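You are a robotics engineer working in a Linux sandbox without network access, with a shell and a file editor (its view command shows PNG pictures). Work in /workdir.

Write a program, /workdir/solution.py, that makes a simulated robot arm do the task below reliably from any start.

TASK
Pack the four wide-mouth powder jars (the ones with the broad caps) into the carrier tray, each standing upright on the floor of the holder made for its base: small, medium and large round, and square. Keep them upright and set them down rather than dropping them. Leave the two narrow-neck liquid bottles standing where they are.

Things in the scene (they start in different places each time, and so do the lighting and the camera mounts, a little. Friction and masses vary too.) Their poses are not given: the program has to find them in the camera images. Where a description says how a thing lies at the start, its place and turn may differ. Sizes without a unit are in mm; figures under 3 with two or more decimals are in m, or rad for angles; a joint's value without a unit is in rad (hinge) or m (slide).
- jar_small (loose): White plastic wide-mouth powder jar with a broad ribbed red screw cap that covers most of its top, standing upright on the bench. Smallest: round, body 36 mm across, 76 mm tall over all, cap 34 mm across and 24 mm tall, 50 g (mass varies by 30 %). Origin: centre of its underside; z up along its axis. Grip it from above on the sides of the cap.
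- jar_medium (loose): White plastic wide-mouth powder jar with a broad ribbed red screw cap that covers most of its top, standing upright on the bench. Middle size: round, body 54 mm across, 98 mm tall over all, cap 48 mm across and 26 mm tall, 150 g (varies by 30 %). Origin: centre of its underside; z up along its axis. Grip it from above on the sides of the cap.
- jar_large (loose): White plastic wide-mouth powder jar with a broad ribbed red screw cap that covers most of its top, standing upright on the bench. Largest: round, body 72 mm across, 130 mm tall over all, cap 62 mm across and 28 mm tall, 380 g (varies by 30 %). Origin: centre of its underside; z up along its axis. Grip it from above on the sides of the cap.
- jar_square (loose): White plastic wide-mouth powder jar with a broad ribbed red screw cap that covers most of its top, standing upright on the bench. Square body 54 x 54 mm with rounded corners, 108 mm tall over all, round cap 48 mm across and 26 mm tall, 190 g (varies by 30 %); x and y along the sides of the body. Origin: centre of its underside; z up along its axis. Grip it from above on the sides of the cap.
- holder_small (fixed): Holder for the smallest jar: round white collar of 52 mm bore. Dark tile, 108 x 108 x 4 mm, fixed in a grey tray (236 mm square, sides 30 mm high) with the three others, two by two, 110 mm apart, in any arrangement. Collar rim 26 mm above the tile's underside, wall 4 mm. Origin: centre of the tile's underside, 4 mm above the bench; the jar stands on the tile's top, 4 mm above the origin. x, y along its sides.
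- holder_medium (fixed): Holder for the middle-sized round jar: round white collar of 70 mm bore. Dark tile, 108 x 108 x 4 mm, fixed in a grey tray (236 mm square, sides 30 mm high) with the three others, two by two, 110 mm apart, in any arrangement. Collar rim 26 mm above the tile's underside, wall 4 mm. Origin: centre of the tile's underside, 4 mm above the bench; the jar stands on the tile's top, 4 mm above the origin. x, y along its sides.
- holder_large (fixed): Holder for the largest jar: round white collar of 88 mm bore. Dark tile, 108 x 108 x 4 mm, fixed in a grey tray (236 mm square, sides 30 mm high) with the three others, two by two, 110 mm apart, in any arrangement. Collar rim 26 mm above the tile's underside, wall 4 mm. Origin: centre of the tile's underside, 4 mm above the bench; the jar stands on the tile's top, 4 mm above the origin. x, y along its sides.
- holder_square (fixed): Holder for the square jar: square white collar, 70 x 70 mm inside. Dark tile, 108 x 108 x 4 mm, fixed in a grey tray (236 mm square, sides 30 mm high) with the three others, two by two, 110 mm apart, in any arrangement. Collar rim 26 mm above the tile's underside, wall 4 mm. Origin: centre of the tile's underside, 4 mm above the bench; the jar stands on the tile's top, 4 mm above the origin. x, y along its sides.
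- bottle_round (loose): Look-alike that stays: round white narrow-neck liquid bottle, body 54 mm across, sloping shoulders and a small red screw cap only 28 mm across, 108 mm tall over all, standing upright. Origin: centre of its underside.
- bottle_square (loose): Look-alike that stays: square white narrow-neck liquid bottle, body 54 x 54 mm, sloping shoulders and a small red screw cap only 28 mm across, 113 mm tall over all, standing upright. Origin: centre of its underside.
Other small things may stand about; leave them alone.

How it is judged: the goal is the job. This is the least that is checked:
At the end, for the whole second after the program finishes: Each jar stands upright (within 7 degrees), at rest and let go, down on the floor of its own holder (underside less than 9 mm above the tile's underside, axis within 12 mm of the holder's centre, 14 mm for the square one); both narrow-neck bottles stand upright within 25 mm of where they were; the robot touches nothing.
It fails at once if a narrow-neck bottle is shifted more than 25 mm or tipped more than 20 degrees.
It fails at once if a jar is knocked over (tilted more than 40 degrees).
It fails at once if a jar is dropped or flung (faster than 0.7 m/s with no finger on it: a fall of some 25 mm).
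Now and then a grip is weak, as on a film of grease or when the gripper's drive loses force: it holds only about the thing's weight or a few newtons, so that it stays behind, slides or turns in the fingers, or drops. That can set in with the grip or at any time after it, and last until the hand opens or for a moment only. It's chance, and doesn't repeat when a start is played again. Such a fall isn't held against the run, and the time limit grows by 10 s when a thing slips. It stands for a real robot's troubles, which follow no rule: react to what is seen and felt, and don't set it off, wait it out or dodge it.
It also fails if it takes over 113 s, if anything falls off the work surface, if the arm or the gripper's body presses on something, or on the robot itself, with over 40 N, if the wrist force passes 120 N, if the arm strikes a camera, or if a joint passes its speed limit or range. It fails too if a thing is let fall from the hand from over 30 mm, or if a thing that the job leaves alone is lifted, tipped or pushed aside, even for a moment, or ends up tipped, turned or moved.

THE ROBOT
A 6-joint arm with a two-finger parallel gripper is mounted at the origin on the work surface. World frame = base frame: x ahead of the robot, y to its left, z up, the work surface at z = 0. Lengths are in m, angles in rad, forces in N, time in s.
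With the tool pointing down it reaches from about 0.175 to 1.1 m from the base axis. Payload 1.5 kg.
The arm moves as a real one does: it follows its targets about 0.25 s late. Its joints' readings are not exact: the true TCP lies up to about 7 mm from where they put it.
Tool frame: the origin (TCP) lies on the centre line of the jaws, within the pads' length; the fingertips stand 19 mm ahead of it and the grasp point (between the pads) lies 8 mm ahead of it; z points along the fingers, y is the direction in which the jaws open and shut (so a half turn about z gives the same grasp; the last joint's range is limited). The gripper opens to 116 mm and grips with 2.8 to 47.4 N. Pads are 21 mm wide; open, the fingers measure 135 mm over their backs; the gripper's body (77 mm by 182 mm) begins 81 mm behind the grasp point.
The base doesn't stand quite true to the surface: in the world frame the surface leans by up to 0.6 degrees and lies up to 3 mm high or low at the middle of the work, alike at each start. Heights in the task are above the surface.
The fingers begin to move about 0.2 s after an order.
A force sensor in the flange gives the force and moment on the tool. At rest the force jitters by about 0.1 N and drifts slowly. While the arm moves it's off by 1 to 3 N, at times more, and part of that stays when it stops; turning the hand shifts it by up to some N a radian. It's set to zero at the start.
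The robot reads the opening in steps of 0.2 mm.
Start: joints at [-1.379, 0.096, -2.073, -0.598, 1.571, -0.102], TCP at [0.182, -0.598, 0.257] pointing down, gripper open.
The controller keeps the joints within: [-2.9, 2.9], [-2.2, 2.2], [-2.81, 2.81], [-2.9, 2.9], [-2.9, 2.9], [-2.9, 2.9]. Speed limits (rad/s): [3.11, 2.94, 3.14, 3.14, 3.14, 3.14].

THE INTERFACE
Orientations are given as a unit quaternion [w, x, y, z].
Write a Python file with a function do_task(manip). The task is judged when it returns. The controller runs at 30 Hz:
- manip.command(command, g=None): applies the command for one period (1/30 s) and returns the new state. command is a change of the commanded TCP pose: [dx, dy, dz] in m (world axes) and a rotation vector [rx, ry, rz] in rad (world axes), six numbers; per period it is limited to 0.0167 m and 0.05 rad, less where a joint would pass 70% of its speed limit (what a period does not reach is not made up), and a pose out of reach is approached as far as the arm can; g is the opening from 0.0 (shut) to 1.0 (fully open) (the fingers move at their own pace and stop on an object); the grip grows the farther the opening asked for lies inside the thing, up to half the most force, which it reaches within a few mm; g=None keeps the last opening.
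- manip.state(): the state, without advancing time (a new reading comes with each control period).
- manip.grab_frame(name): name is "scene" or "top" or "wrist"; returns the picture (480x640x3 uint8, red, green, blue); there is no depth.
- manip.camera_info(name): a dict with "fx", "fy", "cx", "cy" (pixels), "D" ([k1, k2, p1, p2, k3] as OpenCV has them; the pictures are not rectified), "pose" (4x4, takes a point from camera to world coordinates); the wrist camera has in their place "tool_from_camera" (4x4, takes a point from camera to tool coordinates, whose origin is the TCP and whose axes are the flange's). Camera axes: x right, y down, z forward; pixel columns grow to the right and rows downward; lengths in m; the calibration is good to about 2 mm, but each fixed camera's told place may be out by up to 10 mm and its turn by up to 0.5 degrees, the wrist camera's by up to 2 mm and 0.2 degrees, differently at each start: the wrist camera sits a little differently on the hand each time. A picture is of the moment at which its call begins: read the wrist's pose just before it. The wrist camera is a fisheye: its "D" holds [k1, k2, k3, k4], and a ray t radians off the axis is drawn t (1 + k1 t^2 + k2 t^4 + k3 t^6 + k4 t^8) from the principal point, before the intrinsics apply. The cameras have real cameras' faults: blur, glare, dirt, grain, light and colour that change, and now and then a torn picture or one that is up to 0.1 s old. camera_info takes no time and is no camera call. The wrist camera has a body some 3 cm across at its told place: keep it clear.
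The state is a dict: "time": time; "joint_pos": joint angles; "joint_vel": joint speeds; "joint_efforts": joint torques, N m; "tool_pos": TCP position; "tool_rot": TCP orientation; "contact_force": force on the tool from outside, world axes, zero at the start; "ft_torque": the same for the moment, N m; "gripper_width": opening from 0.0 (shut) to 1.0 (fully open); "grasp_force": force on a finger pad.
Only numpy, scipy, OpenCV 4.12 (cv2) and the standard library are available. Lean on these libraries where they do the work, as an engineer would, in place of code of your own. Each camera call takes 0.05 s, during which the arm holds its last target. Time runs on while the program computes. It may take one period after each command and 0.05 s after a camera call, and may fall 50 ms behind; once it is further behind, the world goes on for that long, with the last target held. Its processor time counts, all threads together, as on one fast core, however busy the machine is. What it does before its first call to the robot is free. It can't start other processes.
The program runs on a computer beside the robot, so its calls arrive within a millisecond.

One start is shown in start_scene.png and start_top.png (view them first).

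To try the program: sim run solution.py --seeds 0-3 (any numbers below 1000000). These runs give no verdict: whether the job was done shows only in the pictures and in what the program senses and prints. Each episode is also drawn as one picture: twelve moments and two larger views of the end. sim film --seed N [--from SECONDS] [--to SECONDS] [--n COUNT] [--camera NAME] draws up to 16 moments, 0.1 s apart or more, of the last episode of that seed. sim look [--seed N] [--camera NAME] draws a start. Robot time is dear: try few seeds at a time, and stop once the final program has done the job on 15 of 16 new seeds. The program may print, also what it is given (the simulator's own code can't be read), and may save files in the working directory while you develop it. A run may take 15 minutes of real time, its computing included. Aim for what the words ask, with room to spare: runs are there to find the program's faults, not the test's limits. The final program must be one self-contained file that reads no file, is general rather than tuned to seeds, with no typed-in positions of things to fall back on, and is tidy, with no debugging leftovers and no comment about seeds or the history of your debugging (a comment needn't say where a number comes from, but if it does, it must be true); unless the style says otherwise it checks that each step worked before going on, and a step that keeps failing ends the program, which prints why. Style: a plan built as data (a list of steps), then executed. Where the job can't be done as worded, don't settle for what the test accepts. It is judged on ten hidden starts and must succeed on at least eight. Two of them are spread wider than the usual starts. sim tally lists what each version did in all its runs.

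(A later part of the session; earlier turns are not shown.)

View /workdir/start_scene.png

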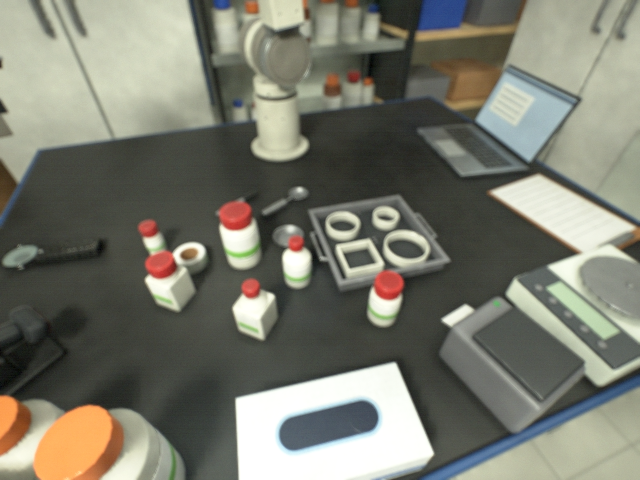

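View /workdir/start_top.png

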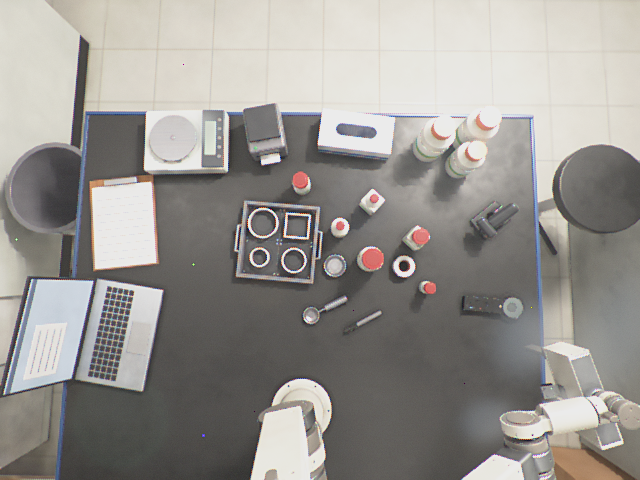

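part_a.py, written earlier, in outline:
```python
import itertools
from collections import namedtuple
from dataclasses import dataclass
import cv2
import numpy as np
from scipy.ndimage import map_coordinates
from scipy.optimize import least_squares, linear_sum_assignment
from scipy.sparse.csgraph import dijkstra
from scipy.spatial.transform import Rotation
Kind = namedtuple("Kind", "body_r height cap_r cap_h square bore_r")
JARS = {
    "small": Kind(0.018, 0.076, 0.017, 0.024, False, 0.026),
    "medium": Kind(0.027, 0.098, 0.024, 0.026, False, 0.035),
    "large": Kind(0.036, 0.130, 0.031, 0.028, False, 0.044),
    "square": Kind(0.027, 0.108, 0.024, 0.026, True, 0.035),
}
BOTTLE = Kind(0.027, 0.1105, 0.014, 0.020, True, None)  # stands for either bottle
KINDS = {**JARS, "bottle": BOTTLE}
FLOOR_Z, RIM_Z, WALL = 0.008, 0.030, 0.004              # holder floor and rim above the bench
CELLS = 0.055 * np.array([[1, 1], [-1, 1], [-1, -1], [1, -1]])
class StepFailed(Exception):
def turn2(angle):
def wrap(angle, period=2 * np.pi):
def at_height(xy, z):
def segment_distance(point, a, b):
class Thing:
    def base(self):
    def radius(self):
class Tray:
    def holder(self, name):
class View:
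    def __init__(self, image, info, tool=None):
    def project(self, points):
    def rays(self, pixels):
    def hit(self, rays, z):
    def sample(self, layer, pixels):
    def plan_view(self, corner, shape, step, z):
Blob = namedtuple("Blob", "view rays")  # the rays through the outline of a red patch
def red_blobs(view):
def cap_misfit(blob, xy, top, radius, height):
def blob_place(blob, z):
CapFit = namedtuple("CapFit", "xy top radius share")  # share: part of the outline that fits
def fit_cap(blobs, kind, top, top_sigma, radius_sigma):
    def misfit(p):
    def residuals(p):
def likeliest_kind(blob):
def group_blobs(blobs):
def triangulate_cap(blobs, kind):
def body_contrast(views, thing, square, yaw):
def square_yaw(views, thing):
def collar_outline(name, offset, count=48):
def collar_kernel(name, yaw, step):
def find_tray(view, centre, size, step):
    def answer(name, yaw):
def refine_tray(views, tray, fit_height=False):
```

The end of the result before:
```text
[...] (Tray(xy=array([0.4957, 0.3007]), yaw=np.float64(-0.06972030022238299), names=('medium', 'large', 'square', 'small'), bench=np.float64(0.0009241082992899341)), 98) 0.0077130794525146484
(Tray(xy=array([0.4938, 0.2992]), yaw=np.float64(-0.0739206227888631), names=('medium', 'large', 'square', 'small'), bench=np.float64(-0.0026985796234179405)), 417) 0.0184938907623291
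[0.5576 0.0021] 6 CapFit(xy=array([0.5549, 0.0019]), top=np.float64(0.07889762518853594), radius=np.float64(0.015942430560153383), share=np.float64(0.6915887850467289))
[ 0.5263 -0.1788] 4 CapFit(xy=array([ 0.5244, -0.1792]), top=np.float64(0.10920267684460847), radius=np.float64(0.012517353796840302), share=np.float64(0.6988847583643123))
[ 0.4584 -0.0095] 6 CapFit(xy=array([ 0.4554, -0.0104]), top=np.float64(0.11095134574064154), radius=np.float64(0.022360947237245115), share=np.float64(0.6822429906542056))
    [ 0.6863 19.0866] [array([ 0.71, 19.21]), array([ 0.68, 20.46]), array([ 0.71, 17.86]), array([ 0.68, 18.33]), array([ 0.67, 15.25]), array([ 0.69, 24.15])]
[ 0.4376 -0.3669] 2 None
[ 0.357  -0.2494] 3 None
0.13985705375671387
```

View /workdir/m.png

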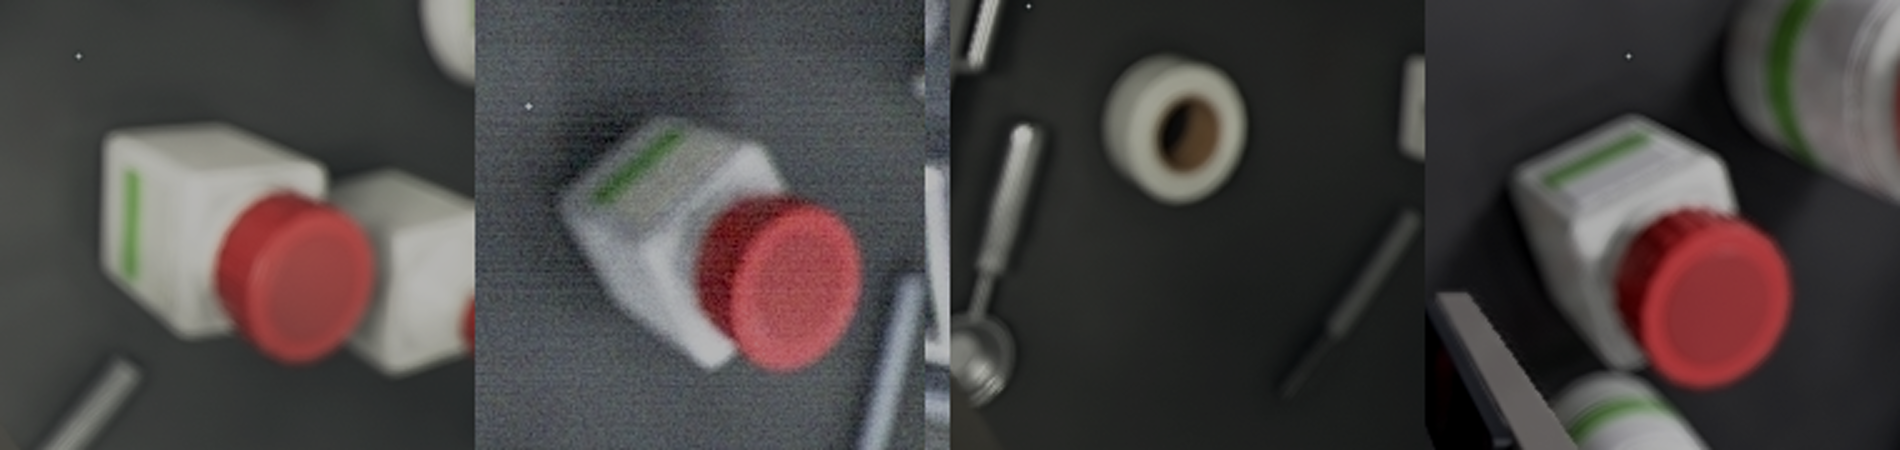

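```bash
cd /workdir; cat > t2.py <<'E'
from part_a import *
import pickle,glob,os,time,sys
import part_a
np.set_printoptions(precision=4,suppress=True)
def T(s):
    q=s['tool_rot'];M=np.eye(4);M[:3,:3]=Rotation.from_quat([*q[1:],q[0]]).as_matrix();M[:3,3]=s['tool_pos'];return M
for gam in (1,1.6,2.2):
  tiles=[];print('gamma',gam)
  for f in sorted(glob.glob('d/p1_*'),key=os.path.getmtime):
    D=pickle.load(open(f,'rb'))
    V=[View(x[2],D['info']['wrist'],T(x[1])) for x in D['fr'] if x[0]=='wrist'][1::2]
    for v in V:
        l=150*(v.rgb/150)**gam; v.red=l[...,0]-l[...,1]
    for xy,k,bl in group_blobs([b for v in V for b in red_blobs(v)]):
        fit=triangulate_cap(bl,k)
        if not fit: continue
        ss=[fit_cap([b],k,fit.top,0.0001,0.01) for b in bl]
        print(np.array([*fit.xy,fit.top,fit.radius,fit.share]),np.array([s.radius*1000 for s in ss]).round(1),np.array([s.share for s in ss]).round(2),np.array([np.linalg.norm(s.xy-fit.xy)*1000 for s in ss]).round(1))
        for b in bl[:3]:
            px=b.view.project(b.view.origin+b.rays);c=px.mean(0)
            im=cv2.resize(cv2.getRectSubPix(b.view.rgb.astype(np.uint8)[...,::-1].copy(),(90,90),tuple(c)),None,fx=3,fy=3)
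            for p in px: cv2.circle(im,tuple(np.int32((p-c+45)*3)),1,(0,255,0))
            a=np.linspace(0,6.28,40);ring=fit.xy+k.cap_r*np.c_[np.cos(a),np.sin(a)]
            for z in (fit.top,fit.top-k.cap_h):
                cv2.polylines(im,[np.int32((b.view.project(at_height(ring,z))-c+45)*3)],0,(255,255,0))
            tiles.append(im)
  if gam==1: cv2.imwrite('m.png',np.vstack([np.hstack(tiles[i*7:i*7+7]) for i in range(5)]))
E
python3 t2.py
```

View /workdir/m.png

```text
gamma 1
[ 0.5388 -0.2714  0.0743  0.0158  0.801 ] [16.8 15.7 15.7] [1.   0.87 0.9 ] [1.7 0.8 0.5]
[ 0.5371 -0.1051  0.1026  0.0226  1.    ] [21.8 22.6 21.9 22.5 21.3] [0.75 1.   0.79 1.   0.6 ] [2.9 0.3 4.  0.2 4.9]
[ 0.4356 -0.2879  0.1053  0.0223  0.9239] [22.4 22.5 22.3] [1.   0.9  0.94] [0.7 0.9 0.3]
[ 0.4181 -0.3815  0.1103  0.0128  0.8014] [12.8 12.5] [1.   0.82] [0.6 1.4]
[ 0.6217 -0.1946  0.1008  0.0224  0.7846] [22.3 22.1 14.8] [0.85 0.89 0.37] [ 1.6  0.8 12.7]
[ 0.6095 -0.1009  0.107   0.0222  0.7665] [22.5 22.7 21.8 21.9] [0.86 1.   0.79 0.83] [1.  1.5 2.9 1. ]
[ 0.4841 -0.1241  0.0746  0.0167  0.7812] [15.7 16.5 15.8 16.4 16. ] [0.84 1.   0.76 1.   0.96] [2.8 0.9 2.8 0.6 1.5]
[ 0.4109 -0.0829  0.1083  0.0127  0.7531] [12.3 12.8 12.7 12.6 12.9] [0.86 1.   0.87 1.   1.  ] [1.8 0.6 1.8 1.  1.9]
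[ 0.409  -0.2086  0.1125  0.0127  0.9538] [12.4 12.7 12.7] [1.   0.99 1.  ] [0.4 1.  0.3]
[ 0.5376 -0.0236  0.1084  0.0226  0.7383] [22.8 23.  22.7 22.1 22.4 22.7] [0.93 0.97 0.89 0.88 0.94 1.  ] [3.  0.7 2.  1.8 0.8 0.4]
[ 0.5281 -0.2076  0.1077  0.0128  0.885 ] [12.5 13.  12.7] [1. 1. 1.] [1.7 0.6 0.1]
[ 0.4703 -0.0873  0.0771  0.0163  0.8669] [15.7 16.7 15.5 16.2 16.1] [0.82 1.   0.76 1.   1.  ] [2.2 0.3 2.2 0.4 0.4]
[ 0.4458 -0.3449  0.1106  0.0125  0.8281] [12.5 12.5] [0.98 0.81] [0.4 1.3]
[0.5549 0.0019 0.0789 0.0159 0.6916] [15.6 16.4 15.7 15.5 15.8 16.1] [0.76 0.98 0.89 0.87 0.94 1.  ] [2.7 1.1 1.5 1.2 1.8 2.3]
[ 0.5244 -0.1792  0.1092  0.0125  0.6989] [11.9 12.7 12.7 12.7] [1.   0.87 0.92 0.89] [2.3 1.3 1.7 0.8]
[ 0.4554 -0.0104  0.111   0.0224  0.6822] [22.3 22.6 22.2 21.9 22.2 22.7] [0.77 0.82 0.84 0.84 0.84 1.  ] [1.7 0.1 1.5 0.7 2.1 2.4]
gamma 1.6
[ 0.5387 -0.271   0.074   0.0157  0.8789] [16.5 15.7 15.6] [1. 1. 1.] [1.7 0.5 0.2]
[ 0.537  -0.105   0.0969  0.0229  0.8325] [21.6 22.9 22.5 23.  21.5] [0.68 1.   1.   1.   0.6 ] [2.4 0.  2.  0.4 4.5]
[ 0.4357 -0.2877  0.105   0.0224  0.9541] [22.5 22.5 22.4] [1.   0.97 0.98] [0.7 0.8 0. ]
[ 0.4176 -0.3816  0.1092  0.0128  0.8973] [12.8 12.7] [1.   0.95] [0.9 1. ]
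[ 0.6075 -0.1019  0.1081  0.0227  0.6917] [21.3 22.5 22.6 22.2] [0.61 0.91 0.83 0.75] [4.2 0.8 1.8 2.6]
[ 0.484  -0.124   0.075   0.0162  0.7977] [16.3 16.4 15.8 16.3 15.9] [0.71 1.   0.9  1.   1.  ] [2.1 0.1 1.7 0.4 2.1]
[ 0.4103 -0.0828  0.1054  0.0131  0.8398] [12.7 13.  12.7 12.9 13.1] [0.76 1.   1.   0.95 1.  ] [2.6 0.3 2.1 0.8 1.5]
[ 0.4092 -0.2084  0.1115  0.0128  0.9175] [12.5 12.8 12.8] [0.89 0.99 0.97] [0.4 1.  0.3]
[ 0.5368 -0.0235  0.1078  0.0228  0.856 ] [21.6 23.  22.8 22.3 22.6 22.7] [0.72 1.   0.86 0.94 0.78 1.  ] [3.9 1.2 1.  1.1 1.6 0.5]
[ 0.528  -0.2073  0.1075  0.0128  0.8955] [12.6 12.9 12.8 12.4] [1.   1.   1.   0.68] [1.7 0.7 0.1 1.9]
[ 0.4698 -0.0875  0.0746  0.0163  1.    ] [14.7 16.5 15.6 16.  16.1] [0.74 1.   0.74 1.   1.  ] [3.7 0.1 2.3 0.3 0.1]
[ 0.4456 -0.3449  0.1097  0.0127  0.814 ] [12.7 12.4] [0.96 0.8 ] [0.4 1.6]
[ 0.6513 -0.1308  0.1001  0.0223  0.8915] [22.4 22.2] [0.83 0.98] [0.3 0.2]
[0.556  0.002  0.0773 0.0161 0.6972] [15.7 16.3 15.  15.3 15.8 16.1] [0.83 1.   0.73 0.86 0.98 1.  ] [1.6 0.3 3.4 2.7 1.1 1.8]
[ 0.5244 -0.1791  0.1093  0.0125  0.7   ] [12.2 12.6 12.6 12.6] [1.   0.87 0.95 0.9 ] [2.1 1.5 1.7 0.6]
[ 0.4548 -0.0089  0.1032  0.0229  0.7526] [22.7 23.  22.4 22.3 22.8 23.5] [0.74 0.88 0.77 0.77 0.84 1.  ] [3.9 0.8 6.9 7.7 0.5 1.7]
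[ 0.4351 -0.3686  0.1059  0.0128  0.8594] [12.6 13.3] [1.   0.87] [0.3 1.4]
gamma 2.2
[ 0.5369 -0.1047  0.0962  0.023   0.8426] [23.5 23.  22.7 23.  21.5] [0.69 1.   0.96 1.   0.55] [2.7 0.1 2.1 0.3 4.6]
[ 0.5386 -0.2707  0.0736  0.0156  0.8889] [16.3 15.6 15.6] [1. 1. 1.] [1.6 0.5 0.1]
[ 0.4358 -0.2875  0.1047  0.0225  0.9574] [22.6 22.7 22.5] [0.95 1.   0.97] [0.9 0.8 0.1]
[ 0.417  -0.3817  0.1082  0.0129  0.9184] [12.9 12.9] [1. 1.] [1.4 0.5]
[ 0.6067 -0.1013  0.1086  0.023   0.7368] [23.3 22.4 23.1 22.3] [0.65 0.8  0.81 0.72] [2.8 1.1 1.  2.6]
[ 0.4843 -0.1238  0.0746  0.0162  0.7519] [16.1 16.3 15.8 16.3 16. ] [0.72 1.   0.91 1.   0.91] [1.8 0.1 1.8 0.3 2.2]
[ 0.4107 -0.0824  0.106   0.0131  0.8303] [13.  13.1 12.8 12.9 13.2] [0.73 1.   1.   0.9  1.  ] [1.8 0.3 1.2 1.4 1.8]
[ 0.4094 -0.208   0.1112  0.0129  0.9137] [12.7 13.  12.9] [0.87 0.99 0.94] [0.5 0.8 0.5]
[ 0.5366 -0.0234  0.1072  0.0228  0.8633] [24.4 23.  22.8 22.4 22.7 22.8] [0.61 1.   0.87 0.92 0.77 1.  ] [13.   1.1  0.8  0.9  1.8  0.5]
[ 0.5279 -0.207   0.1075  0.0128  0.845 ] [12.8 12.9 12.9 12.6] [1.   0.99 1.   0.69] [1.8 0.8 0.1 1.8]
[ 0.4695 -0.0873  0.0751  0.016   0.9185] [16.7 16.2 15.7 15.7 16. ] [0.65 1.   0.81 1.   1.  ] [8.1 0.3 1.3 0.6 0.2]
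[ 0.6509 -0.1305  0.1001  0.0223  0.9302] [22.5 22.2] [0.89 1.  ] [0.4 0.3]
[0.5565 0.003  0.0753 0.0163 0.8533] [16.  16.3 15.5 15.6 15.8 16.2] [0.85 1.   0.65 0.79 0.98 1.  ] [1.3 1.1 3.8 3.8 1.3 0.9]
[ 0.5243 -0.1791  0.1096  0.0125  0.7181] [12.3 12.5 12.6 12.7] [1.   0.87 1.   0.87] [2.2 1.3 1.5 0.9]
[ 0.4562 -0.0089  0.1062  0.0232  0.8077] [22.9 22.7 20.6 20.5 22.  23.3] [0.7  0.88 0.54 0.48 0.73 1.  ] [0.8 1.8 7.6 7.5 2.  0.6]
[ 0.4347 -0.3688  0.1056  0.0127  0.8819] [12.5 13.4] [1.   0.85] [0.4 1.3]
[ 0.349  -0.2473  0.098   0.0232  0.7519] [23.  23.  16.1] [0.81 0.9  0.46] [1.  1.  7.4]
```

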